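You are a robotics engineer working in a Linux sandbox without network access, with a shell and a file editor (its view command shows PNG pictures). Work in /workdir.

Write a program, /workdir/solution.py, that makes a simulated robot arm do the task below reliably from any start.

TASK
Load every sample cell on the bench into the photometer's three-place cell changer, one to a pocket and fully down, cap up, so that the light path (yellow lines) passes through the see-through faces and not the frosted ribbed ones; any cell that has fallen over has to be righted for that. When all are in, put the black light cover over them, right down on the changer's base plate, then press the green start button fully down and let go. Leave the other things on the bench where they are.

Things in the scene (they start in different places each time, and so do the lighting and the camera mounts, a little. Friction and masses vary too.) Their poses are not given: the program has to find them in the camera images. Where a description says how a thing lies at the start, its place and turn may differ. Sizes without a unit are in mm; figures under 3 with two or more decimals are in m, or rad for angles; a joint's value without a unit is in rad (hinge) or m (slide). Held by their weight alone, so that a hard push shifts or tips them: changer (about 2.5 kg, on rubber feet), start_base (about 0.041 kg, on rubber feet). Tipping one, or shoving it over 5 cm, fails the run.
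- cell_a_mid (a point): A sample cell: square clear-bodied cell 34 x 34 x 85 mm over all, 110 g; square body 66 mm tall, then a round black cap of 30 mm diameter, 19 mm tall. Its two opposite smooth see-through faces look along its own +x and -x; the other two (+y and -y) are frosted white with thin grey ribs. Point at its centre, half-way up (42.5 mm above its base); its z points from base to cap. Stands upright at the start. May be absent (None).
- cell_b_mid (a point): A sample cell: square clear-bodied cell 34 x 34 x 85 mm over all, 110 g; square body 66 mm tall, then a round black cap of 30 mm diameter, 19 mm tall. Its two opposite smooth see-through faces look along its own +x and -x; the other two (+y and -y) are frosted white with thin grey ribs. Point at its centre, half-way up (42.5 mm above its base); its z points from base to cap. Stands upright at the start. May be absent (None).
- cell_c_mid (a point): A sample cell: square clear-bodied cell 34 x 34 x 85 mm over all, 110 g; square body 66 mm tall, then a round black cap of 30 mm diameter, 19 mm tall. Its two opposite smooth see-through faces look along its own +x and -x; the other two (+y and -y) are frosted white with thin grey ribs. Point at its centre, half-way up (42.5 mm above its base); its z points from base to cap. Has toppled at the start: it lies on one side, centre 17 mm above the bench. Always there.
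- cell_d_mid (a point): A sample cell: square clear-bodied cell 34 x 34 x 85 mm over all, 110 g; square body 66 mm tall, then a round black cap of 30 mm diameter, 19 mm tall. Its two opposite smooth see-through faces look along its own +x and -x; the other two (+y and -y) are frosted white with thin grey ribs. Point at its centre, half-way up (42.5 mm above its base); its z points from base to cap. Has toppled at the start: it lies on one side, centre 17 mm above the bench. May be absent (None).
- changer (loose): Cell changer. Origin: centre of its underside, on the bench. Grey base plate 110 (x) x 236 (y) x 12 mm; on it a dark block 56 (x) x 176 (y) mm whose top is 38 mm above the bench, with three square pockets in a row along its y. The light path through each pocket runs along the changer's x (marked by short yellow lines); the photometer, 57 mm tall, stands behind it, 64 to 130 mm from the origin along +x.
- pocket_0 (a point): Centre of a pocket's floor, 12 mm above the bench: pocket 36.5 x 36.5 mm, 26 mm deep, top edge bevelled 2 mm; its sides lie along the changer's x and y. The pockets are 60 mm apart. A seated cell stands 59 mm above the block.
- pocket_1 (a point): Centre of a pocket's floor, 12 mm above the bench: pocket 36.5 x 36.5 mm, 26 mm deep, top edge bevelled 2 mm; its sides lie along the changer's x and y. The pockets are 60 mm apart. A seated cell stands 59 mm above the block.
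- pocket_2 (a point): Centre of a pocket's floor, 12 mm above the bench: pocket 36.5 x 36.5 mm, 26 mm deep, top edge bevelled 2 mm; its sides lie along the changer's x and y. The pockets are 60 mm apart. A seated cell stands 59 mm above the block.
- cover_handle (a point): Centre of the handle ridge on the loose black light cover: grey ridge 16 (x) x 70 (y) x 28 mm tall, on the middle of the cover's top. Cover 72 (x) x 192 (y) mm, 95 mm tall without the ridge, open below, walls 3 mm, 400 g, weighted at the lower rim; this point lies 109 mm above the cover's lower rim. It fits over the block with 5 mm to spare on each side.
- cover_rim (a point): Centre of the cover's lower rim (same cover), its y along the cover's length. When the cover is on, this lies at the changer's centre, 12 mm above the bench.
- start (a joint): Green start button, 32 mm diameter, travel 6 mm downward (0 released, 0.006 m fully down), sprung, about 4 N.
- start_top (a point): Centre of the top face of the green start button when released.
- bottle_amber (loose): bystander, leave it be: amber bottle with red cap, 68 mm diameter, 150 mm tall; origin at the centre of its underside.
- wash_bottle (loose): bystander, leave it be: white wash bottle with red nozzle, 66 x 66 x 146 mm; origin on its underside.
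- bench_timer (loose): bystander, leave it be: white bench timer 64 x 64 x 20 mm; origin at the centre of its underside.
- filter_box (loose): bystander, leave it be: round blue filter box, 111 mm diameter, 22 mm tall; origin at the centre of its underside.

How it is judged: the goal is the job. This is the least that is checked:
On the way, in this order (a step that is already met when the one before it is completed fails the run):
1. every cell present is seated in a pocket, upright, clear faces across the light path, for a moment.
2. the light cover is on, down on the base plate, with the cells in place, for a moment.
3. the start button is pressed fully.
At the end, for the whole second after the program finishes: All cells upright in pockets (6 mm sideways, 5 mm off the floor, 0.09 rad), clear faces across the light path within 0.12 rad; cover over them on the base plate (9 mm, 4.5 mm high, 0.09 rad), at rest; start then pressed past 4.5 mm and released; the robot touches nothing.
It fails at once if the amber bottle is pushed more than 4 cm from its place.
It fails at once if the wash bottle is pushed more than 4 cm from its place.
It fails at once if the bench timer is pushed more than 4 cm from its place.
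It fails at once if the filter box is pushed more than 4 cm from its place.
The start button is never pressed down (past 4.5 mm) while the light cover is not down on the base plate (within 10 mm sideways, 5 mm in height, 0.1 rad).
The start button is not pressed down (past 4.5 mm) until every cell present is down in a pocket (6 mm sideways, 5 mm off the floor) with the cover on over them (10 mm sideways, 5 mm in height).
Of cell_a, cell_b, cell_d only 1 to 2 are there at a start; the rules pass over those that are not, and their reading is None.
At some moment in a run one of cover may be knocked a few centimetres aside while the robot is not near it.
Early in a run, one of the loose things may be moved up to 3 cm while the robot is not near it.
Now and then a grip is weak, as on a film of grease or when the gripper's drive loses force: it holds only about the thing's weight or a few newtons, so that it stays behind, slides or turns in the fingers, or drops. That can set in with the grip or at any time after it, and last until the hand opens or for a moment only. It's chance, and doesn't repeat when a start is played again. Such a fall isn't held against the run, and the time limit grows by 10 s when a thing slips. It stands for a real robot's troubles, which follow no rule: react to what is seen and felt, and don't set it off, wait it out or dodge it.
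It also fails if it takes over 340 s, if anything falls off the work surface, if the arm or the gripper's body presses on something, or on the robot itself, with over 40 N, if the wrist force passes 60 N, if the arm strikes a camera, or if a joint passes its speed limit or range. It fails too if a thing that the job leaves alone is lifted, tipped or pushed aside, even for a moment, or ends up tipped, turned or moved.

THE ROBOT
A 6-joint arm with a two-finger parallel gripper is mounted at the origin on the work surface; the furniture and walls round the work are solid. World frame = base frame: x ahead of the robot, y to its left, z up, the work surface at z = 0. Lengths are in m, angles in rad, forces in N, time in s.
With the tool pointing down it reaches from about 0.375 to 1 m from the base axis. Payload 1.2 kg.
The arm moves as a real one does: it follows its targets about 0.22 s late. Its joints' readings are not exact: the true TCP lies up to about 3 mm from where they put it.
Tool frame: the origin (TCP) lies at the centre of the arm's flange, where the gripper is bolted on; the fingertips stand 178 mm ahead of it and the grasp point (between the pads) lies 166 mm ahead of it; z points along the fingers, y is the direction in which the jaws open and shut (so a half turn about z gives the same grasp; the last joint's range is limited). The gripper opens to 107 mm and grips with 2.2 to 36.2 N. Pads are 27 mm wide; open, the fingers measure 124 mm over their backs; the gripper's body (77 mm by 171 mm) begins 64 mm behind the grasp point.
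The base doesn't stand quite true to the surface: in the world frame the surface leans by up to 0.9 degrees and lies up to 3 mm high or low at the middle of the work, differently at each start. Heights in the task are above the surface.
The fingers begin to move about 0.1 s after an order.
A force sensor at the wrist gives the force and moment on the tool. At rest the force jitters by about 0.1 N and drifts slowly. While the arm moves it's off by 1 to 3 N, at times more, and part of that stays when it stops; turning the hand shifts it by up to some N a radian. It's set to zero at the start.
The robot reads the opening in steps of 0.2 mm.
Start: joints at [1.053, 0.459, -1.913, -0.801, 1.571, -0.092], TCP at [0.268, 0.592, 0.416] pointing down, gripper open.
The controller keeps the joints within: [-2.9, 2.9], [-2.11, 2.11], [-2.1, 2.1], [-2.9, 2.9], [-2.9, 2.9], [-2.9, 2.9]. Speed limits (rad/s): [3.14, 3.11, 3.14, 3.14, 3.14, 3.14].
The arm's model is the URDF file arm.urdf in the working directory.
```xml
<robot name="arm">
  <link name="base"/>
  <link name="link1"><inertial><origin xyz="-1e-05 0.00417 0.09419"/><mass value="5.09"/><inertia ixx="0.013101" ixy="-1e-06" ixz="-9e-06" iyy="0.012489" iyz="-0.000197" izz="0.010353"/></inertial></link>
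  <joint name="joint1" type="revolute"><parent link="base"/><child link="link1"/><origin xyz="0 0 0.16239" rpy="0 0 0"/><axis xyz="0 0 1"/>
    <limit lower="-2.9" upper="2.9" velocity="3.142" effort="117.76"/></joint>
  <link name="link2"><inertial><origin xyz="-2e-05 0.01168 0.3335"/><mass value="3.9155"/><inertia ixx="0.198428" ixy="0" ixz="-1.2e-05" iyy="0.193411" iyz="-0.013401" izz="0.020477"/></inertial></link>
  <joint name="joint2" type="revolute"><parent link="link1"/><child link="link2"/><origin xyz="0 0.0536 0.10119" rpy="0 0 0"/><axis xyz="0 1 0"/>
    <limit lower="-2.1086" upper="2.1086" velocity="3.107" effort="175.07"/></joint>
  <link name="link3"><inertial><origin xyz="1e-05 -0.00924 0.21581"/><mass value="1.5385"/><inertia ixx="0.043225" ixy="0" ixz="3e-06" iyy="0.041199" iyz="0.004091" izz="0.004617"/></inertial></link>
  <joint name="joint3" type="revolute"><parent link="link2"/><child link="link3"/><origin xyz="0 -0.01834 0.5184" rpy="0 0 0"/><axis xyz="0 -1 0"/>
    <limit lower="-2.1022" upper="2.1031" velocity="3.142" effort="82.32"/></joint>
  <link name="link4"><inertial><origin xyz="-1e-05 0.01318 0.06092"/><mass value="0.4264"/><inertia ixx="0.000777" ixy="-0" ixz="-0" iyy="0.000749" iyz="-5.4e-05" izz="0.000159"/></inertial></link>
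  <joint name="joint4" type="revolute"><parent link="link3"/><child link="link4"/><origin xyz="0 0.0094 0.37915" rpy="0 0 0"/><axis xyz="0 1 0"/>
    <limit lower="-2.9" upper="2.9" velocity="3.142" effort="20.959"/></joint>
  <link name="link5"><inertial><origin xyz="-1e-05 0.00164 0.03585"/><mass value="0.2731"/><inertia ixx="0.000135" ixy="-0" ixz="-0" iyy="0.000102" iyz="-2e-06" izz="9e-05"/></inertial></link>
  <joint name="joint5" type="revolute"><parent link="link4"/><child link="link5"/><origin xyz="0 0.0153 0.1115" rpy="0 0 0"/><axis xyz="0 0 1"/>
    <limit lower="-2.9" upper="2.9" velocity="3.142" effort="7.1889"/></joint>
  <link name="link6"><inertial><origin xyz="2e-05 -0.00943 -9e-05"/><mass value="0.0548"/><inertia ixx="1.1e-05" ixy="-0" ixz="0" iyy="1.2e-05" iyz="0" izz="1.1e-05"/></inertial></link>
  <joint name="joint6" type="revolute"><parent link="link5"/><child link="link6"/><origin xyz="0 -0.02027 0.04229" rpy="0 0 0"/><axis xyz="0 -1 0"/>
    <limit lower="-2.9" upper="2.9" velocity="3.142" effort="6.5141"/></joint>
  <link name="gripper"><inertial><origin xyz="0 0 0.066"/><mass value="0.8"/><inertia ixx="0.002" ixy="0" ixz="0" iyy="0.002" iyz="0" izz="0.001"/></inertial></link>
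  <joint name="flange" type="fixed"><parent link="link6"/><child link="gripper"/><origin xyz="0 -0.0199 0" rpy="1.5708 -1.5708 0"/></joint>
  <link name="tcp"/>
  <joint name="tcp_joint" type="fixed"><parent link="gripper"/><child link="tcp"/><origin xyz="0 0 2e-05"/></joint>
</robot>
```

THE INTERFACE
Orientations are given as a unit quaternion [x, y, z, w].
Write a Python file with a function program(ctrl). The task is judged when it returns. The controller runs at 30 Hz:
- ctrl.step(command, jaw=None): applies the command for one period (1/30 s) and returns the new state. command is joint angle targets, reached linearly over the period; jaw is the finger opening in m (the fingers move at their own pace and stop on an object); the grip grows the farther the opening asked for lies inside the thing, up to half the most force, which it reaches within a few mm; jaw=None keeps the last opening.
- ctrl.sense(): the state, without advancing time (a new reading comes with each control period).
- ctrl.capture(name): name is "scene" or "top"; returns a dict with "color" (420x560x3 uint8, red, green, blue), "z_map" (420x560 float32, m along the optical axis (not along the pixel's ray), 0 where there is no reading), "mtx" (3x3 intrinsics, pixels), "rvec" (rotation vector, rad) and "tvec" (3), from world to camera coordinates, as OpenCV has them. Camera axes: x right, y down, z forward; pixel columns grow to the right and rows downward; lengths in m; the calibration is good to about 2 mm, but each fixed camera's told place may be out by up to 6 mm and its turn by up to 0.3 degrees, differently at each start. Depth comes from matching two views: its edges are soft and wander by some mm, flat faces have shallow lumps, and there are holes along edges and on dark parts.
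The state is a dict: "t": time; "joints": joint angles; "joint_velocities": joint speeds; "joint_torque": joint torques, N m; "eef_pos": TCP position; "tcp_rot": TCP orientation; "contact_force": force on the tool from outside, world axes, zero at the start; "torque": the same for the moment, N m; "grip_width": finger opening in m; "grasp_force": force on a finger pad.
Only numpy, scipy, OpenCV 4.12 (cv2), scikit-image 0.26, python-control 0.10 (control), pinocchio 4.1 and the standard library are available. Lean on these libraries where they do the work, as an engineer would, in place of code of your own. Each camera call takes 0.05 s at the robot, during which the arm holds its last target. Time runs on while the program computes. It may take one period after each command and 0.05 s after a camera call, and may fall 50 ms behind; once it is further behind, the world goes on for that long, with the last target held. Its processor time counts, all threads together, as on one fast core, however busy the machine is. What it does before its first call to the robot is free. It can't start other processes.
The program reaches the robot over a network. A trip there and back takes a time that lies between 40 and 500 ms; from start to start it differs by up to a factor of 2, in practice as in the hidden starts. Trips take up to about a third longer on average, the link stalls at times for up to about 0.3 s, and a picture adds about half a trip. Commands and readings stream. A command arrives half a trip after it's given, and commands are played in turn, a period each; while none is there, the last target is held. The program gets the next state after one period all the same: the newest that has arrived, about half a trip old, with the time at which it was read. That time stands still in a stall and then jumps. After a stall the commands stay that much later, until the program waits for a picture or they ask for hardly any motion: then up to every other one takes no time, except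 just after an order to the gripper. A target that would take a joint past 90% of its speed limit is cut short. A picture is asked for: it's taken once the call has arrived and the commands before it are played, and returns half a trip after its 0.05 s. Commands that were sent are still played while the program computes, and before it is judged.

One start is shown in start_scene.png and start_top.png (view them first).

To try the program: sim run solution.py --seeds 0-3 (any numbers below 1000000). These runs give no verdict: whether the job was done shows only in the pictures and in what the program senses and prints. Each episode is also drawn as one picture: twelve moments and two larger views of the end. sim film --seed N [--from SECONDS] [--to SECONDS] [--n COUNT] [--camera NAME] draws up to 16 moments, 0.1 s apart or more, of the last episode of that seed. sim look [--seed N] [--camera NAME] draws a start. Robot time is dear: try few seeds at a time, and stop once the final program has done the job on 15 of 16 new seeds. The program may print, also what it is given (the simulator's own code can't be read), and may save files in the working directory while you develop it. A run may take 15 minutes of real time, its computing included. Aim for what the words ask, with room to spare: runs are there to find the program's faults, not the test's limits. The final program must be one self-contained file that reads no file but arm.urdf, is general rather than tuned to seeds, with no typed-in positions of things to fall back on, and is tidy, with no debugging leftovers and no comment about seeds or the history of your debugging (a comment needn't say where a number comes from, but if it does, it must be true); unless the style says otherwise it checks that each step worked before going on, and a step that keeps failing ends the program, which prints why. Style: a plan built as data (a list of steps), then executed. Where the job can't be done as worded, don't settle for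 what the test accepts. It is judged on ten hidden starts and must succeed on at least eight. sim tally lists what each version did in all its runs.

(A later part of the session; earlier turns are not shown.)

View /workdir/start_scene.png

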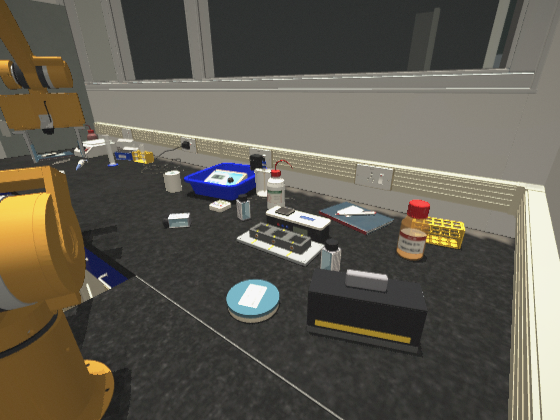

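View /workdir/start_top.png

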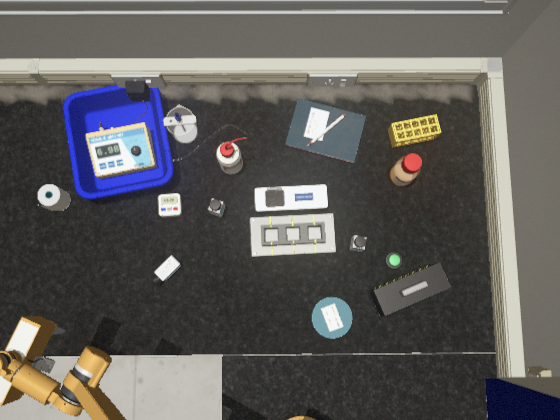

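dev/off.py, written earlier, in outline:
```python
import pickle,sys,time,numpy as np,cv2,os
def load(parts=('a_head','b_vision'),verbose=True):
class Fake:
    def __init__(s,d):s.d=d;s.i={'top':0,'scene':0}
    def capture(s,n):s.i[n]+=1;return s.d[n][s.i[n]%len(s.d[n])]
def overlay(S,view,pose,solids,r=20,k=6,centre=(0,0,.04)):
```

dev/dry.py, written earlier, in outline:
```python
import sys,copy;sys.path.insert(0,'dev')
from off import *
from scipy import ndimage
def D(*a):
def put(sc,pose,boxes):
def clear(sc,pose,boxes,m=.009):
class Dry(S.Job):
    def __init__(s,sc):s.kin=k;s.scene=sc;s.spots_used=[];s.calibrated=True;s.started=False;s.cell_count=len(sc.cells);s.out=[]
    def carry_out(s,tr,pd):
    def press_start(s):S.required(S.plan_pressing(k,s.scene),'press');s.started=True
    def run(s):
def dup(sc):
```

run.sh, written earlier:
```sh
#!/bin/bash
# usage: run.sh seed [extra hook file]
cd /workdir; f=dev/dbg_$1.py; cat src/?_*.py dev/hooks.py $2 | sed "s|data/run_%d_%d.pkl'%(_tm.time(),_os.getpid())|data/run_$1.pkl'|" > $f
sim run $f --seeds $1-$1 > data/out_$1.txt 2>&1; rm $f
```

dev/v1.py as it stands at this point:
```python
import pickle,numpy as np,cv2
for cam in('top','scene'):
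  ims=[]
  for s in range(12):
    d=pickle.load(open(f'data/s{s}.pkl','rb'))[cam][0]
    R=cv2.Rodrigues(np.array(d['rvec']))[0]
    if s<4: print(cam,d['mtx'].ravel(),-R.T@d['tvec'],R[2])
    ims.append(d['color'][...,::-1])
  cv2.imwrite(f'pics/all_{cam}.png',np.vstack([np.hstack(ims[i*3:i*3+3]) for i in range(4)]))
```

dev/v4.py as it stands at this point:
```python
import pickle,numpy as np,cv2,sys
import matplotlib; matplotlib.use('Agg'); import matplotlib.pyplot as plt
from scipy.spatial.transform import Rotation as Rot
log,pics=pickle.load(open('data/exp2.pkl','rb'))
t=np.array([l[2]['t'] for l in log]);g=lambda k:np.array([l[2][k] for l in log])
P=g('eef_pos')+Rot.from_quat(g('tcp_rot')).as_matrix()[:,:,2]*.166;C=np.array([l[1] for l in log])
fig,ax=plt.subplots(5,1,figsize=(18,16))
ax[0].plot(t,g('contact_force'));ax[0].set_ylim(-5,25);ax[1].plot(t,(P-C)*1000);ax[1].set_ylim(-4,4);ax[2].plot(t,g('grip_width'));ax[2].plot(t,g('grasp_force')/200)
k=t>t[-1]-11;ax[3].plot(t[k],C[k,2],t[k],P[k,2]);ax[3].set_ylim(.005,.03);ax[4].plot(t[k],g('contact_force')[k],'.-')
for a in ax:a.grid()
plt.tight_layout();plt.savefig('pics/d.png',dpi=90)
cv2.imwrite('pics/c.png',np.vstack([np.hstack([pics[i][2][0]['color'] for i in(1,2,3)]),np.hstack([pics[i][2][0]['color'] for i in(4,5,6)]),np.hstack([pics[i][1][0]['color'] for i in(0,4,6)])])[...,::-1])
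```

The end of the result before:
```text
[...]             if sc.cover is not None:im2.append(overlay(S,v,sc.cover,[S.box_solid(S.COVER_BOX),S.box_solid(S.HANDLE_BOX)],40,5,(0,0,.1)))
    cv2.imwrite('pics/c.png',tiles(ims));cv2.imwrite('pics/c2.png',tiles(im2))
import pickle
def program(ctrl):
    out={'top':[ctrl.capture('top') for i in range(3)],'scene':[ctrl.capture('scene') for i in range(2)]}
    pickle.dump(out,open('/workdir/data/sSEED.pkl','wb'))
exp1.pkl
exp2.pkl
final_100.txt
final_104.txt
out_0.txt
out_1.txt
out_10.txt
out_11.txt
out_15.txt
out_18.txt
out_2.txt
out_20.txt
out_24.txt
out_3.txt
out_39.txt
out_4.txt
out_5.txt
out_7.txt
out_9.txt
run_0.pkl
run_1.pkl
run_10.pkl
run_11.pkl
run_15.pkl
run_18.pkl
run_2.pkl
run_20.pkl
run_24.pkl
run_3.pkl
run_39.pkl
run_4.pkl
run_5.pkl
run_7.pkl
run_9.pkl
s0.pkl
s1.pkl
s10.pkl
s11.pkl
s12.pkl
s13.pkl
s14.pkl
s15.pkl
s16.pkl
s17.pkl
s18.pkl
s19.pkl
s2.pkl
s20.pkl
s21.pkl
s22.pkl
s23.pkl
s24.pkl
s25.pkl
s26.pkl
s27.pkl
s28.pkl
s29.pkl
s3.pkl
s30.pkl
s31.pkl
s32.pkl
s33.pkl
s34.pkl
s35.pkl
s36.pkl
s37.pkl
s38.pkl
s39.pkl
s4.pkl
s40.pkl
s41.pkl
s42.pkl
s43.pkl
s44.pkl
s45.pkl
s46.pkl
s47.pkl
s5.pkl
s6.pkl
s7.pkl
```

```bash
cd /workdir && cat dev/run.sh; sed 's/SEED/105/' dev/grab.py > /tmp/g105.py && sim run /tmp/g105.py --seeds 105 | head -3; cat > dev/wall.py <<'EOF'
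import sys;sys.path.insert(0,'dev')
from off import *
import matplotlib;matplotlib.use('Agg');import matplotlib.pyplot as plt
S=load(('a_head','b_vision','c_plan','d_run'),False)
fig,ax=plt.subplots(2,3,figsize=(18,11))
for r,s in enumerate((105,3)):
    e=S.Eyes(Fake(pickle.load(open(f'data/s{s}.pkl','rb'))));e.align();sc=e.survey()
    print(sc.cover[:3,3],S.yaw_of(sc.cover))
    for v,c in((e.top,'b'),(sc.side,'r')):
        p=v.points[v.smooth];q=p[(p[:,2]>.06)]
        ax[r,0].plot(q[:,1],q[:,0],c+',')
        q=p[(p[:,0]>.2)&(p[:,0]<.9)];ax[r,1].plot(q[:,1],q[:,2],c+',')
        q=p[(p[:,1]>-.5)&(p[:,1]<.6)];ax[r,2].plot(q[:,0],q[:,2],c+',')
    ax[r,0].axis([1,-1,-.3,1.5]);ax[r,1].axis([1,-1,-.1,1]);ax[r,2].axis([-.3,1.5,-.1,1])
    for a in ax[r]:a.grid()
plt.tight_layout();plt.savefig('pics/d.png',dpi=80)
EOF
python3 dev/wall.py
```

```text
#!/bin/bash
# usage: run.sh seed [extra hook file]
cd /workdir; f=dev/dbg_$1.py; cat src/?_*.py dev/hooks.py $2 | sed "s/SEED/$1/; s|data/run_%d_%d.pkl'%(_tm.time(),_os.getpid())|data/run_$1.pkl'|" > $f
sim run $f --seeds $1-$1 > data/out_$1.txt 2>&1; rm $f
seed 105: ran (1.97 s)
  peaks (forces smoothed over 0.04 s; joint_speed as a share of its limit): {'wrist_N': 0.02, 'joint_speed': 0.0}
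1 run
[ 0.5483 -0.358   0.    ] 0.008593004470377754
[ 0.4538 -0.3312  0.    ] -0.08611951108655304
```

View /workdir/pics/d.png

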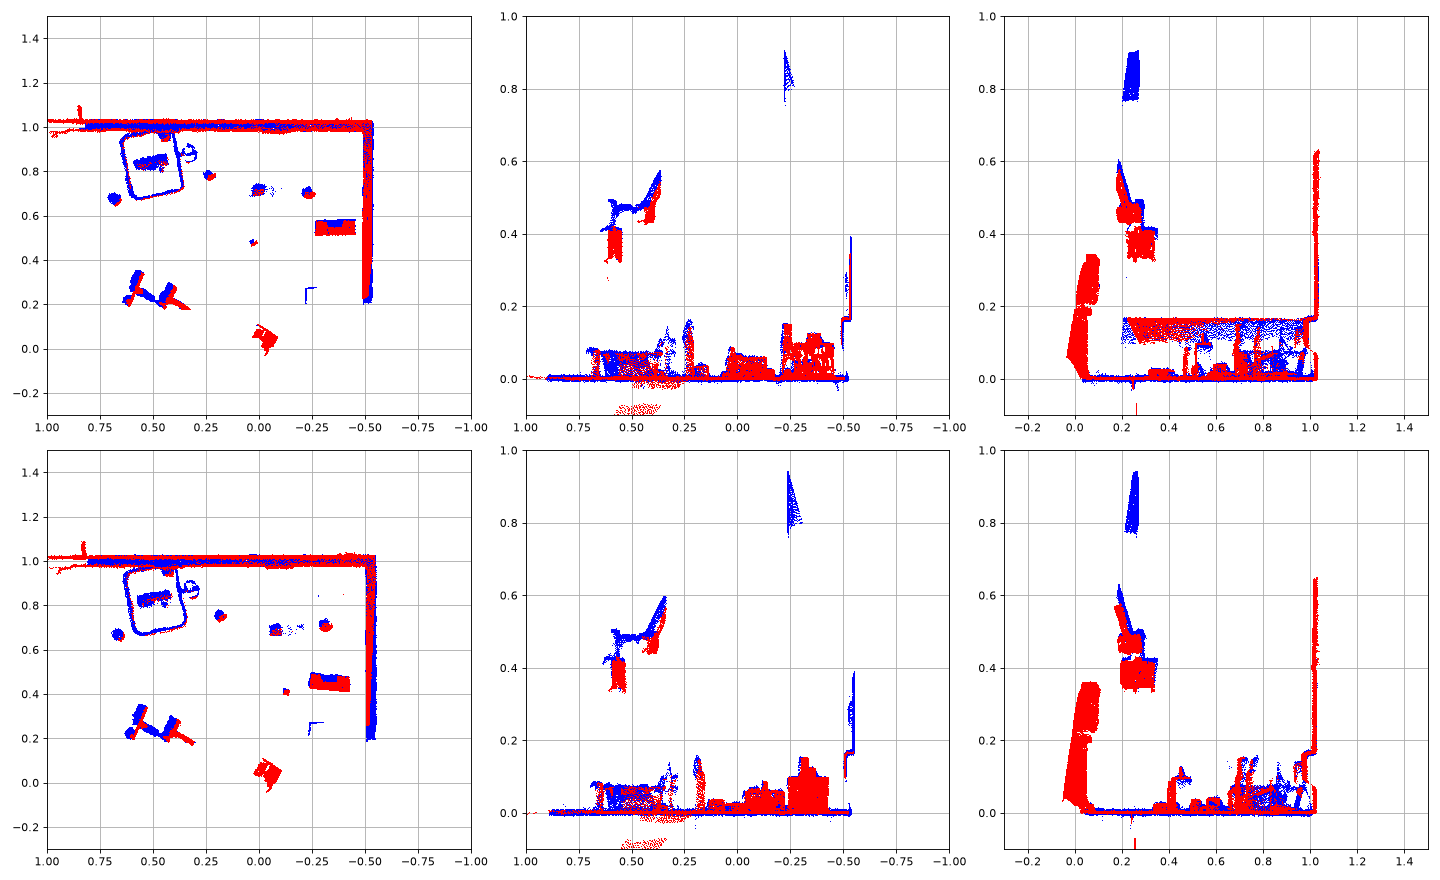

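```bash
cd /workdir && cat > dev/wall2.py <<'EOF'
import sys;sys.path.insert(0,'dev')
from dry import *
import pinocchio as pin
from scipy.spatial import cKDTree
S.DEBUG=lambda *a:None
for s in [105]+list(range(0,48)):
    e=S.Eyes(Fake(pickle.load(open(f'data/s{s}.pkl','rb'))));e.align();sc=e.survey();k.world_from_bench=e.world_from_bench
    p=e.top.points[e.top.smooth]
    wy=np.median(p[(p[:,2]>.2)&(p[:,1]<-.45)&(p[:,0]<.95)&(p[:,2]<.5)][:,1]);wx=np.median(p[(p[:,2]>.19)&(p[:,0]>.95)&(p[:,1]>-.45)][:,0])
    o=p[(p[:,2]>.5)&(p[:,1]<0)]
    if s==105:print('cams',e.top.pose[:3,3],sc.side.pose[:3,3])
    tr=S.plan_covering(k,sc,1.) or S.plan_covering(k,sc,.5)
    if tr is None:print(s,'none');continue
    out=[]
    for path in (tr.pick.travel,tr.pick.climb,tr.pick.rise):
        out.append(min(S.apply(k.frames(q)[1],S.WRIST_POINTS)[:,1].min() for q in path)-wy)
    el=np.array([k.frames(q)[2][:3,3] for q in np.vstack([tr.pick.travel,tr.pick.climb,*tr.carry])])
    print(s,'wall %.3f %.3f'%(wy,wx),'cover',sc.cover[:2,3].round(2),'gap',np.round(out,3),'over',(o.min(0).round(2),o.max(0).round(2),round(cKDTree(o).query(el)[0].min(),3)) if len(o) else None,'elbow z %.2f'%el[:,2].max())
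EOF
OPENBLAS_NUM_THREADS=1 python3 dev/wall2.py; sim film --seed 105 --from 82.4 --to 83.3 --n 4 --camera top
```

```text
cams [0.3756 0.089  1.5688] [-0.0205 -0.4232  0.4073]
105 wall -0.531 1.024 cover [ 0.55 -0.36] gap [0.011 0.011 0.011] over (array([ 0.2 , -0.27,  0.75]), array([ 0.27, -0.22,  0.9 ]), np.float64(0.226)) elbow z 0.67
0 wall -0.542 1.024 cover [ 0.51 -0.26] gap [0.078 0.078 0.078] over (array([ 0.22, -0.29,  0.74]), array([ 0.27, -0.23,  0.9 ]), np.float64(0.196)) elbow z 0.67
1 wall -0.532 1.014 cover [ 0.63 -0.25] gap [0.103 0.1   0.097] over (array([ 0.21, -0.29,  0.76]), array([ 0.27, -0.22,  0.93]), np.float64(0.277)) elbow z 0.67
2 wall -0.537 1.022 cover [ 0.48 -0.36] gap [0.032 0.032 0.032] over (array([ 0.2 , -0.3 ,  0.76]), array([ 0.27, -0.22,  0.94]), np.float64(0.233)) elbow z 0.67
3 wall -0.547 1.019 cover [ 0.45 -0.33] gap [0.048 0.048 0.048] over (array([ 0.21, -0.3 ,  0.76]), array([ 0.27, -0.23,  0.94]), np.float64(0.137)) elbow z 0.68
4 wall -0.536 1.010 cover [ 0.55 -0.23] gap [0.116 0.116 0.116] over (array([ 0.22, -0.29,  0.75]), array([ 0.26, -0.22,  0.92]), np.float64(0.22)) elbow z 0.67
5 wall -0.541 1.019 cover [ 0.5  -0.23] gap [0.111 0.111 0.111] over (array([ 0.2 , -0.29,  0.74]), array([ 0.27, -0.23,  0.95]), np.float64(0.181)) elbow z 0.68
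6 wall -0.543 1.020 cover [ 0.65 -0.24] gap [0.218 0.218 0.218] over (array([ 0.21, -0.32,  0.76]), array([ 0.27, -0.23,  0.99]), np.float64(0.311)) elbow z 0.67
7 wall -0.538 1.021 cover [ 0.65 -0.28] gap [0.073 0.069 0.062] over (array([ 0.22, -0.3 ,  0.76]), array([ 0.27, -0.23,  0.92]), np.float64(0.282)) elbow z 0.67
8 wall -0.544 1.018 cover [ 0.46 -0.31] gap [0.022 0.022 0.022] over (array([ 0.2 , -0.29,  0.75]), array([ 0.26, -0.23,  0.93]), np.float64(0.153)) elbow z 0.67
9 wall -0.539 1.027 cover [ 0.46 -0.34] gap [0.032 0.032 0.032] over (array([ 0.21, -0.29,  0.77]), array([ 0.27, -0.23,  0.95]), np.float64(0.159)) elbow z 0.68
10 wall -0.536 1.019 cover [ 0.47 -0.28] gap [0.05 0.05 0.05] over (array([ 0.2 , -0.31,  0.76]), array([ 0.27, -0.22,  0.96]), np.float64(0.164)) elbow z 0.67
11 wall -0.544 1.013 cover [ 0.63 -0.23] gap [0.135 0.133 0.133] over (array([ 0.22, -0.29,  0.77]), array([ 0.26, -0.23,  0.92]), np.float64(0.298)) elbow z 0.69
12 wall -0.539 1.022 cover [ 0.56 -0.35] gap [0.029 0.029 0.029] over (array([ 0.21, -0.31,  0.75]), array([ 0.27, -0.22,  0.99]), np.float64(0.246)) elbow z 0.69
13 wall -0.539 1.024 cover [ 0.46 -0.34] gap [0.025 0.025 0.025] over (array([ 0.21, -0.3 ,  0.75]), array([ 0.27, -0.23,  0.93]), np.float64(0.178)) elbow z 0.67
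14 wall -0.535 1.018 cover [ 0.52 -0.35] gap [0.02 0.02 0.02] over (array([ 0.21, -0.28,  0.77]), array([ 0.27, -0.22,  0.92]), np.float64(0.203)) elbow z 0.68
15 wall -0.537 1.018 cover [ 0.59 -0.36] gap [-0.017 -0.021 -0.026] over (array([ 0.21, -0.28,  0.75]), array([ 0.27, -0.22,  0.93]), np.float64(0.262)) elbow z 0.68
16 wall -0.546 1.015 cover [ 0.55 -0.29] gap [0.052 0.052 0.052] over (array([ 0.2 , -0.31,  0.75]), array([ 0.26, -0.23,  0.95]), np.float64(0.233)) elbow z 0.67
17 wall -0.538 1.013 cover [ 0.54 -0.28] gap [0.057 0.057 0.057] over (array([ 0.2 , -0.3 ,  0.76]), array([ 0.26, -0.22,  0.9 ]), np.float64(0.224)) elbow z 0.68
18 wall -0.534 1.021 cover [ 0.57 -0.36] gap [0.013 0.013 0.013] over (array([ 0.2 , -0.29,  0.75]), array([ 0.27, -0.22,  0.95]), np.float64(0.253)) elbow z 0.68
19 wall -0.534 1.023 cover [ 0.65 -0.28] gap [0.145 0.145 0.145] over (array([ 0.21, -0.31,  0.77]), array([ 0.27, -0.22,  0.97]), np.float64(0.271)) elbow z 0.69
20 wall -0.545 1.014 cover [ 0.63 -0.33] gap [0.098 0.098 0.098] over (array([ 0.21, -0.31,  0.76]), array([ 0.27, -0.23,  0.94]), np.float64(0.242)) elbow z 0.67
21 wall -0.536 1.025 cover [ 0.56 -0.29] gap [0.043 0.043 0.043] over (array([ 0.23, -0.32,  0.77]), array([ 0.27, -0.22,  0.95]), np.float64(0.247)) elbow z 0.67
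22 wall -0.543 1.018 cover [ 0.48 -0.22] gap [0.13 0.13 0.13] over (array([ 0.23, -0.31,  0.75]), array([ 0.27, -0.23,  0.94]), np.float64(0.155)) elbow z 0.68
23 wall -0.542 1.019 cover [ 0.46 -0.29] gap [0.041 0.041 0.041] over (array([ 0.21, -0.32,  0.74]), array([ 0.27, -0.23,  0.97]), np.float64(0.136)) elbow z 0.67
24 wall -0.528 1.010 cover [ 0.63 -0.23] gap [0.16 0.16 0.16] over (array([ 0.21, -0.28,  0.75]), array([ 0.27, -0.22,  0.92]), np.float64(0.296)) elbow z 0.67
25 wall -0.542 1.013 cover [ 0.48 -0.25] gap [0.087 0.087 0.087] over (array([ 0.2 , -0.31,  0.76]), array([ 0.26, -0.23,  0.96]), np.float64(0.167)) elbow z 0.67
26 wall -0.536 1.011 cover [ 0.49 -0.32] gap [0.055 0.055 0.055] over (array([ 0.21, -0.31,  0.75]), array([ 0.26, -0.22,  0.97]), np.float64(0.179)) elbow z 0.68
27 wall -0.542 1.020 cover [ 0.5  -0.32] gap [0.054 0.054 0.054] over (array([ 0.21, -0.33,  0.76]), array([ 0.27, -0.23,  0.99]), np.float64(0.192)) elbow z 0.67
28 wall -0.535 1.020 cover [ 0.64 -0.22] gap [0.132 0.126 0.126] over (array([ 0.2 , -0.3 ,  0.76]), array([ 0.27, -0.22,  0.95]), np.float64(0.296)) elbow z 0.68
29 wall -0.541 1.018 cover [ 0.56 -0.31] gap [0.031 0.031 0.031] over (array([ 0.22, -0.3 ,  0.75]), array([ 0.27, -0.23,  0.95]), np.float64(0.24)) elbow z 0.69
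30 wall -0.544 1.014 cover [ 0.46 -0.36] gap [0.051 0.051 0.051] over (array([ 0.2 , -0.3 ,  0.77]), array([ 0.26, -0.23,  0.95]), np.float64(0.186)) elbow z 0.69
31 wall -0.537 1.026 cover [ 0.61 -0.35] gap [0.019 0.019 0.019] over (array([ 0.21, -0.29,  0.76]), array([ 0.28, -0.22,  0.95]), np.float64(0.226)) elbow z 0.68
32 wall -0.531 1.020 cover [ 0.47 -0.35] gap [0.014 0.014 0.014] over (array([ 0.21, -0.29,  0.76]), array([ 0.27, -0.22,  0.95]), np.float64(0.152)) elbow z 0.68
33 wall -0.541 1.018 cover [ 0.43 -0.35] gap [0.024 0.024 0.024] over (array([ 0.23, -0.3 ,  0.76]), array([ 0.27, -0.23,  0.94]), np.float64(0.142)) elbow z 0.67
34 wall -0.547 1.015 cover [ 0.46 -0.28] gap [0.061 0.061 0.061] over (array([ 0.2 , -0.31,  0.76]), array([ 0.26, -0.23,  0.93]), np.float64(0.16)) elbow z 0.68
35 wall -0.539 1.017 cover [ 0.44 -0.26] gap [0.076 0.076 0.076] over (array([ 0.22, -0.3 ,  0.76]), array([ 0.27, -0.23,  0.94]), np.float64(0.143)) elbow z 0.67
36 wall -0.543 1.013 cover [ 0.49 -0.32] gap [0.017 0.017 0.017] over (array([ 0.21, -0.29,  0.76]), array([ 0.26, -0.23,  0.92]), np.float64(0.183)) elbow z 0.67
37 wall -0.537 1.024 cover [ 0.6  -0.34] gap [0.046 0.042 0.042] over (array([ 0.23, -0.3 ,  0.76]), array([ 0.27, -0.22,  0.93]), np.float64(0.238)) elbow z 0.68
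38 wall -0.535 1.024 cover [ 0.59 -0.24] gap [0.105 0.105 0.105] over (array([ 0.23, -0.29,  0.75]), array([ 0.27, -0.22,  0.94]), np.float64(0.255)) elbow z 0.68
39 wall -0.543 1.021 cover [ 0.54 -0.36] gap [0.017 0.017 0.017] over (array([ 0.21, -0.3 ,  0.76]), array([ 0.27, -0.23,  0.94]), np.float64(0.239)) elbow z 0.68
40 wall -0.545 1.009 cover [ 0.58 -0.31] gap [0.043 0.039 0.039] over (array([ 0.22, -0.3 ,  0.76]), array([ 0.26, -0.23,  0.93]), np.float64(0.273)) elbow z 0.67
41 wall -0.539 1.015 cover [ 0.53 -0.29] gap [0.042 0.042 0.042] over (array([ 0.22, -0.3 ,  0.77]), array([ 0.26, -0.23,  0.94]), np.float64(0.21)) elbow z 0.68
42 wall -0.543 1.018 cover [ 0.59 -0.2 ] gap [0.156 0.156 0.156] over (array([ 0.22, -0.31,  0.76]), array([ 0.27, -0.23,  0.97]), np.float64(0.264)) elbow z 0.67
43 wall -0.534 1.014 cover [ 0.62 -0.32] gap [-0.001 -0.001 -0.001] over (array([ 0.2 , -0.3 ,  0.74]), array([ 0.27, -0.23,  0.92]), np.float64(0.169)) elbow z 0.69
44 wall -0.538 1.024 cover [ 0.6  -0.34] gap [ 0.004 -0.    -0.005] over (array([ 0.22, -0.3 ,  0.77]), array([ 0.28, -0.23,  0.92]), np.float64(0.258)) elbow z 0.68
45 wall -0.543 1.022 cover [ 0.51 -0.35] gap [0.025 0.025 0.025] over (array([ 0.22, -0.3 ,  0.75]), array([ 0.27, -0.23,  0.94]), np.float64(0.182)) elbow z 0.67
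46 wall -0.544 1.021 cover [ 0.56 -0.35] gap [0.026 0.026 0.026] over (array([ 0.2 , -0.28,  0.76]), array([ 0.27, -0.23,  0.9 ]), np.float64(0.215)) elbow z 0.69
47 wall -0.534 1.022 cover [ 0.55 -0.24] gap [0.101 0.101 0.1  ] over (array([ 0.21, -0.28,  0.75]), array([ 0.27, -0.22,  0.91]), np.float64(0.216)) elbow z 0.67
picture: /workdir/pics/part_2_105.png
```

View /workdir/pics/part_2_105.png

```bash
cd /workdir && cat dev/hooks.py dev/plot.py dev/geom.py; grep -n "DEBUG" src/c_plan.py src/d_run.py | head -30
```

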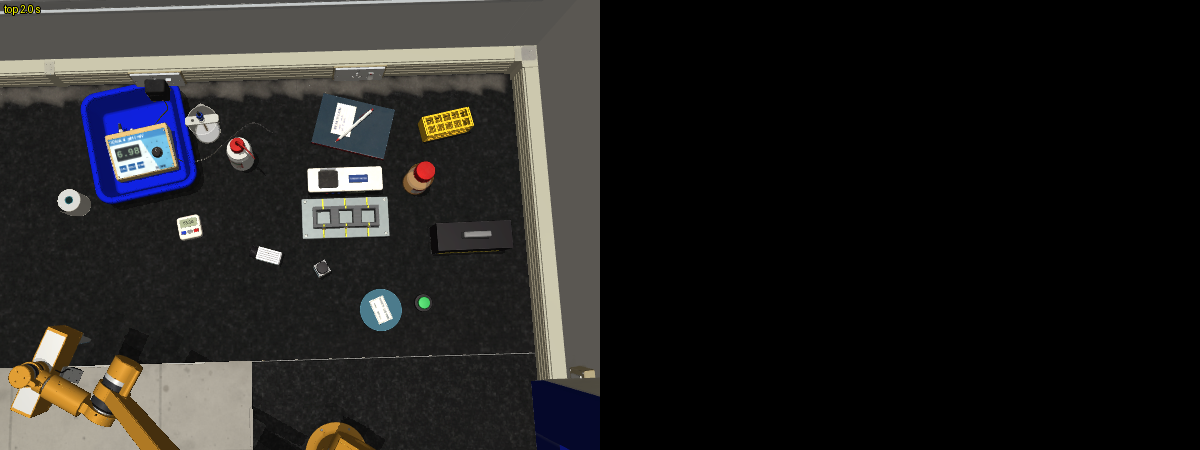

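```text

# ---- development hooks
import pickle as _pk, os as _os, time as _tm
np.set_printoptions(precision=4,suppress=True,linewidth=200)
_L={'log':[],'snaps':[],'shots':[]}
def DEBUG(*a):
    if a[0] in('cell?','   evidence','press') or (a[0]=='gone' and a[2]==0):return
    print('      ',*[np.round(x,4) if isinstance(x,(float,np.ndarray,np.floating)) else x for x in a])
def LOG(arm): _L['log'].append((arm.q,arm.jaw,arm.state))
def INJECT(p): return p
def SNAP(job):
    sc=job.scene
    print('       survey',[(c.state,np.round(c.pose[:3,3],3).tolist()) for c in sc.cells],'cover',None if sc.cover is None else np.round(local(sc.changer,sc.cover[:3,3]),4),sc.covered)
    _L['snaps'].append(dict(t=job.arm.state['t'],shots=[(n,dict(d,z_map=(d['z_map']*1e4).clip(0,65000).astype(np.uint16))) for n,d in _L['shots'][-4:]],corr=job.eyes.corrections,changer=sc.changer,wfb=job.kin.world_from_bench))
class _C:
    def __init__(s,c):s.c=c;s.step=c.step;s.sense=c.sense
    def capture(s,n):
        d=s.c.capture(n);_L['shots']=_L['shots'][-8:]+[(n,d)];return d
_program=program
def program(ctrl):
    try:_program(_C(ctrl))
    finally:
        import gzip
        for i,sn in enumerate(_L['snaps']): _pk.dump(sn,open('/workdir/data/snap_SEED_%d.pkl'%i,'wb'))
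        _L['snaps']=len(_L['snaps'])
        _pk.dump({k:_L[k] for k in('log','snaps')},open('/workdir/data/run_%d_%d.pkl'%(_tm.time(),_os.getpid()),'wb'))
import sys;sys.path.insert(0,'dev')
from off import *
import matplotlib; matplotlib.use('Agg'); import matplotlib.pyplot as plt
from scipy.spatial.transform import Rotation as Rot
L=pickle.load(open(f'data/run_{sys.argv[1]}.pkl','rb'))['log']
spans=[tuple(map(float,a.split('-'))) for a in sys.argv[2:]]
fig,ax=plt.subplots(5,len(spans),figsize=(18,13),squeeze=False)
for j,(a,b) in enumerate(spans):
    l=[x for x in L if a<=x[2]['t']<=b];g=lambda k:np.array([x[2][k] for x in l]);t=g('t')
    P=g('eef_pos')+Rot.from_quat(g('tcp_rot')).as_matrix()[:,:,2]*.166
    for i,(n,y) in enumerate((('F',g('contact_force')),('M',g('torque')),('z',P[:,2]*1000),('w',g('grip_width')*1000),('grip',g('grasp_force')))):
        ax[i,j].plot(t,y,'.-',ms=2);ax[i,j].set_title(n);ax[i,j].grid()
plt.tight_layout();plt.savefig('pics/d.png',dpi=90)
import sys;sys.path.insert(0,'dev')
from exp1 import *
import cv2
import matplotlib; matplotlib.use('Agg'); import matplotlib.pyplot as plt
def cloud(d):
    R=cv2.Rodrigues(np.array(d['rvec']))[0];K=d['mtx'];z=d['z_map']
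    v,u=np.indices(z.shape)
    P=np.stack([(u-K[0,2])/K[0,0]*z,(v-K[1,2])/K[1,1]*z,z],-1)
    g=cv2.morphologyEx(z,cv2.MORPH_GRADIENT,np.ones((3,3)))
    W=(P-d['tvec'])@R;k=(z>0)&(W[...,2]>.135)&(W[...,0]<.95)&(W[...,1]>-.45)&(g<.03); return W[k],d['color'][k]/255
fig,ax=plt.subplots(3,3,figsize=(21,21))
for f in('exp1','exp2'):
  log,pics=pickle.load(open(f'data/{f}.pkl','rb'))
  for i,(s,top,sc) in enumerate(pics):
    pin.framesForwardKinematics(M,D,s['joints'])
    for d in(top[0],sc[0]):
      W,C=cloud(d)
      for row,(name,lo,hi) in enumerate((('tcp',[-.1,-.11,-.1],[.1,.11,.19]),('link4',[-.06,-.14,-.07],[.06,.07,.2]),('link3',[-.1,-.1,-.1],[.1,.16,.43]))):
        T=D.oMf[M.getFrameId(name)];L=(W-T.translation)@T.rotation
        k=((L>lo)&(L<hi)).all(1)
        if row==0 and not(d is sc[0] and i in(1,2,3,4)):continue
        for col,(a,b) in enumerate(((0,2),(1,2),(0,1))):
            ax[row,col].scatter(L[k,a],L[k,b],c=C[k]*.9,s=2);ax[row,col].set_aspect('equal');ax[row,col].set_title(name+' '+'xyz'[a]+'xyz'[b]);ax[row,col].grid(True)
plt.tight_layout();plt.savefig('pics/d.png',dpi=90)
src/c_plan.py:256:                DEBUG("transfer room", room, "from", pose[:3, 3], "to", target[:3, 3], "tilts", tilt_of(pose @ grasp.pose @ POINTING_DOWN), tilt_of(target @ grasp.pose @ POINTING_DOWN), "open", grasp.opening, "q", pick.rise[0], leave.rise[0], "level", kin.tool(carry[1][0])[2, 3])
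src/c_plan.py:414:                    DEBUG("probing room", room, len(touches))
src/d_run.py:114:            DEBUG("grip", self.state["t"], self.state["grip_width"], self.state["grasp_force"])
src/d_run.py:121:            DEBUG("weak, regrip")
src/d_run.py:219:        DEBUG("offset", offset, "changer moved", change)
src/d_run.py:266:        DEBUG("set down", touched, self.arm.pose[2, 3] - place[2, 3])
src/d_run.py:283:            DEBUG("insert", arm.state["t"], touched, "height", height, "push", pressed[:3] - rest, "aside", aside, "grip", arm.state["grasp_force"])
src/d_run.py:298:                DEBUG("   contact", contact, edge, fz)
src/d_run.py:373:        DEBUG("press", self.scene.button, np.array(trace)[::3].T * [[1000], [1]])
src/d_run.py:376:        DEBUG("travel", travel)
```

```bash
cd /workdir && cat > dev/wall3.py <<'EOF'
import sys,glob;sys.path.insert(0,'dev')
from dry import *
S.DEBUG=lambda *a:None
for s in (0,1,2,3,4,5,7,9,10,11,15,18,20,24,39):
    e=S.Eyes(Fake(pickle.load(open(f'data/s{s}.pkl','rb'))));e.align();sc=e.survey();k.world_from_bench=e.world_from_bench
    p=e.top.points[e.top.smooth];wy=np.median(p[(p[:,2]>.2)&(p[:,1]<-.45)&(p[:,0]<.95)&(p[:,2]<.5)][:,1])
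    L=pickle.load(open(f'data/run_{s}.pkl','rb'))['log']
    g=[S.apply(k.frames(np.array(x[2]['joints']))[1],S.WRIST_POINTS)[:,1].min()-wy for x in L[::3]]
    print(s,round(min(g),3),L[3*int(np.argmin(g))][2]['t'])
e=S.Eyes(Fake(pickle.load(open('data/s105.pkl','rb'))));e.align();sc=e.survey();k.world_from_bench=e.world_from_bench
im=cv2.imread('pics/film_77_105.png')[675:]
tr=S.plan_covering(k,sc,1.);print(tr.grasp.pose, k.tool(tr.pick.climb[-1]))
out=[]
for v,sub in((e.top,im[:,:600]),(sc.side,im[:,600:])):
    sub=cv2.resize(sub,None,fx=1.5,fy=1.5,interpolation=cv2.INTER_CUBIC)
    t,w,f=k.frames(tr.pick.climb[0])
    for P in (S.apply(w,S.WRIST_POINTS),S.apply(t,S.HAND_POINTS),S.apply(f,S.box_points(S.FOREARM_BOX,.03))):
        for u in (v.project(P)[0]+.5)*600/560*1.5-.5:cv2.circle(sub,tuple(np.rint(u).astype(int)),1,(255,255,0),-1)
    for u in (v.project(S.apply(sc.cover,S.box_points(S.COVER_BOX,1)))[0]+.5)*600/560*1.5-.5:cv2.circle(sub,tuple(np.rint(u).astype(int)),2,(0,0,255),-1)
    out.append(cv2.resize(sub[:,450:],None,fx=1.6,fy=1.6))
cv2.imwrite('pics/d.png',np.hstack(out))
EOF
OPENBLAS_NUM_THREADS=1 python3 dev/wall3.py
```

View /workdir/pics/d.png

```text
0 0.023 102.5667
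1 0.04 121.4
2 0.189 57.025
3 0.032 115.725
4 0.114 127.5083
5 0.024 125.9333
7 0.073 140.4
9 0.035 143.075
10 0.068 163.5083
11 0.166 138.6333
15 -0.004 156.375
18 0.007 153.6167
20 0.019 72.3333
24 0.177 46.95
39 0.019 106.9333
[[ 0.      1.      0.      0.    ]
 [ 0.9801 -0.     -0.1987  0.    ]
 [-0.1987  0.     -0.9801  0.1144]
 [ 0.      0.      0.      1.    ]] [[-0.0084  1.      0.0017  0.5483]
 [ 0.98    0.0086 -0.1987 -0.358 ]
 [-0.1987 -0.     -0.9801  0.21  ]
 [ 0.      0.      0.      1.    ]]
```

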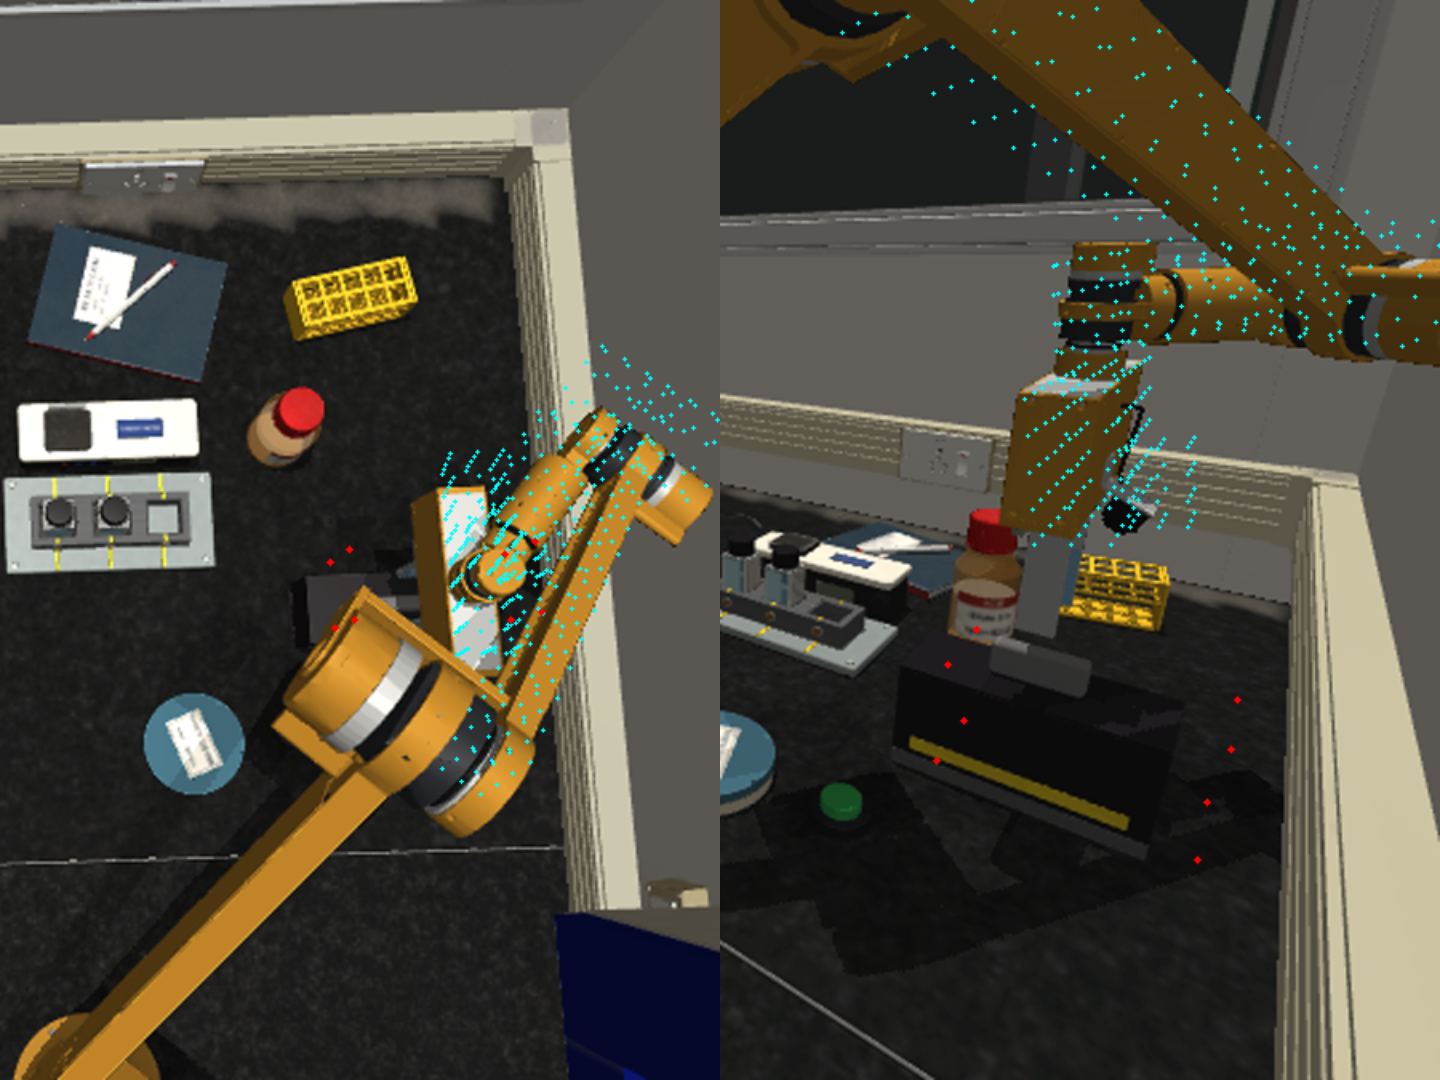

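```bash
cd /workdir && for f in data/out_*.txt; do echo -n "$f "; grep -o "cover \[.*\] False" $f | sed 's/cover //;s/ False//' | python3 -c "
import sys,numpy as np
P=np.array([[float(x) for x in l.strip()[1:-1].split()] for l in sys.stdin])
if len(P)>1:
  d=np.diff(P,axis=0);print([x[:2].round(3).tolist() for x in d if np.hypot(*x[:2])>.012])
else:print()
"; done; grep -n "aloft\|def height_map" -A3 src/b_vision.py; cat dev/dry2.py
```

```text
data/out_0.txt [[0.025, -0.046]]
data/out_1.txt [[-0.034, -0.03]]
data/out_10.txt [[0.023, 0.07]]
data/out_11.txt [[-0.016, 0.025]]
data/out_15.txt [[-0.066, -0.026], [0.033, 0.209]]
data/out_18.txt [[0.058, 0.014], [-0.059, 0.131]]
data/out_2.txt [[0.042, -0.02]]
data/out_20.txt [[-0.237, 0.033]]
data/out_24.txt [[-0.042, 0.016]]
data/out_3.txt [[-0.046, -0.003]]
data/out_39.txt []
data/out_4.txt []
data/out_5.txt [[0.066, -0.011]]
data/out_7.txt [[-0.049, 0.023]]
data/out_9.txt [[-0.037, -0.03]]
68:def height_map(view):
69-    """Heights over the bench from the top view, without the parked arm and what hangs overhead; -1 where unseen."""
70-    x, _, z = np.moveaxis(view.points, -1, 0)
71:    aloft = view.valid & (x < 0.4) & (z > 0.19)
72:    points = view.points[view.valid & ~ndimage.binary_dilation(aloft, iterations=5)]
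73-    index = np.ravel_multi_index(map_index(points), MAP_SHAPE)
74-    count = np.bincount(index, minlength=np.prod(MAP_SHAPE)).reshape(MAP_SHAPE)
75-    total = np.bincount(index, points[:, 2], count.size).reshape(MAP_SHAPE)
import sys,copy;sys.path.insert(0,'dev')
from off import *
S=load(('a_head','b_vision','c_plan'),False);k=S.Kinematics();rng=np.random.default_rng(0)
last=[]
def D(*a):
    if a[0]=='transfer room':last[:]=[a[1],a[7],a[8],a[10]]
CB=[S.CELL_BOX,S.CAP_BOX]
def put(sc,pose,boxes):
    for b in boxes:
        m=S.footprint(pose,[b]);sc.heights[m]=np.maximum(sc.heights[m],S.apply(pose,S.box_points(b,1))[:,2].max())
def clear(sc,pose,boxes,m=.012):
    f=S.footprint(pose,boxes,m);sc.heights[f]=S.changer_heights(sc.changer,S.MAP_POINTS)[f]
def move(sc,c,tr,state):
    clear(sc,c.pose,CB);c.pose=tr.target;put(sc,c.pose,CB);c.state=state;c.pocket=None
    if state=='seated':c.pocket=int(np.argmin(np.abs(S.local(sc.changer,c.pose[:3,3])[1]-np.array(S.POCKET_YS))))
def fmt(n,t):return f'{n}'+('*' if last[0]<1 else '')+(f'[{time.process_time()-t:.1f}s]' if time.process_time()-t>.8 else '')
def cells(sc):
    out=[]
    for i in range(12):
        t=time.process_time();st=sc.having('standing');As=sc.having('astray')
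        if not st+As:return out
        for c in st:
            tr=S.plan_loading(k,sc,c)
            if tr:move(sc,c,tr,'seated');out.append(fmt('L'+('t' if last[1]>.05 else ''),t));break
        else:
            for c in st+As:
                tr=S.plan_standing(k,sc,c)
                if tr:up=tr.target[2,2]>.9;(i in(2,3,4) and not up and print('   lay',np.round(c.pose[:3,3],3),'cap',np.round(c.pose[:3,2],2),'->',np.round(tr.target[:3,3],3),'spots',len(S.free_spots(sc,c.pose,.055)),'changer',np.round(sc.changer[:2,3],2)));move(sc,c,tr,'standing' if up else 'astray');out.append(fmt('S' if up else 'lay',t));break
            else:return out+['STUCK%.0fs'%(time.process_time()-t)+str([np.round(c.pose[:3,3],3).tolist() for c in st+As])]
    return out+['LOOP']
for s in range(int(sys.argv[1]),int(sys.argv[2])):
    S.DEBUG=lambda *a:None
    e=S.Eyes(Fake(pickle.load(open(f'data/s{s}.pkl','rb'))));e.align();sc=e.survey();k.world_from_bench=e.world_from_bench;S.DEBUG=D
    line=[s,''.join(c.state[0] for c in sc.cells),'P' if S.plan_probing(k,sc) else 'NOPROBE']+cells(sc)
    if sc.cover is None or sc.button is None: print(*line,'MISSING',sc.cover is None,sc.button is None);continue
    t=time.process_time();line.append(fmt('C',t)+'' if S.plan_covering(k,sc) else 'NOCOVER')
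    cv=sc.cover;clear(sc,cv,[S.COVER_BOX],.02);base=sc.heights.copy();line.append('| knocked:')
    for j in range(8):
        a=rng.uniform(0,6.28);r=rng.uniform(.03,.075);p=S.shift(r*np.cos(a),r*np.sin(a))@cv@S.turn((0,0,rng.uniform(-.4,.4)))
        if base[S.footprint(p,[S.COVER_BOX])].max()>.011:continue
        sc.heights=base.copy();sc.cover=p;put(sc,p,[S.COVER_BOX,S.HANDLE_BOX]);t=time.process_time()
        line.append(fmt('e' if last[3]>.06 else 'c',t) if S.plan_covering(k,sc) else 'NO%s'%np.round([*p[:2,3],S.yaw_of(p)],2))
    sc.heights=base.copy();put(sc,sc.changer@S.shift(z=.012),[S.COVER_BOX,S.HANDLE_BOX]);line.append('B' if S.plan_pressing(k,sc) else 'NOPRESS')
    line.append('| drops:');put_=base.copy()
    for j in range(4):
        s2=copy.copy(sc);s2.heights=base.copy();s2.cover=cv;put(s2,cv,[S.COVER_BOX,S.HANDLE_BOX]);s2.cells=copy.deepcopy(sc.cells);c=s2.cells[-1];clear(s2,c.pose,CB,.004)
        for _ in range(50):
            p=sc.changer@S.planar(rng.uniform(-.18,.03),rng.uniform(-.18,.25),rng.uniform(0,6.28),.017)@S.turn((0,np.pi/2,0))@S.shift(*-S.CELL_MIDDLE)
            if s2.heights[S.footprint(p,CB)].max()<.011:break
        c.pose=p;c.state='astray';c.pocket=None;put(s2,p,CB);line.append('-'.join(cells(s2)))
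    print(*line,flush=True)
```

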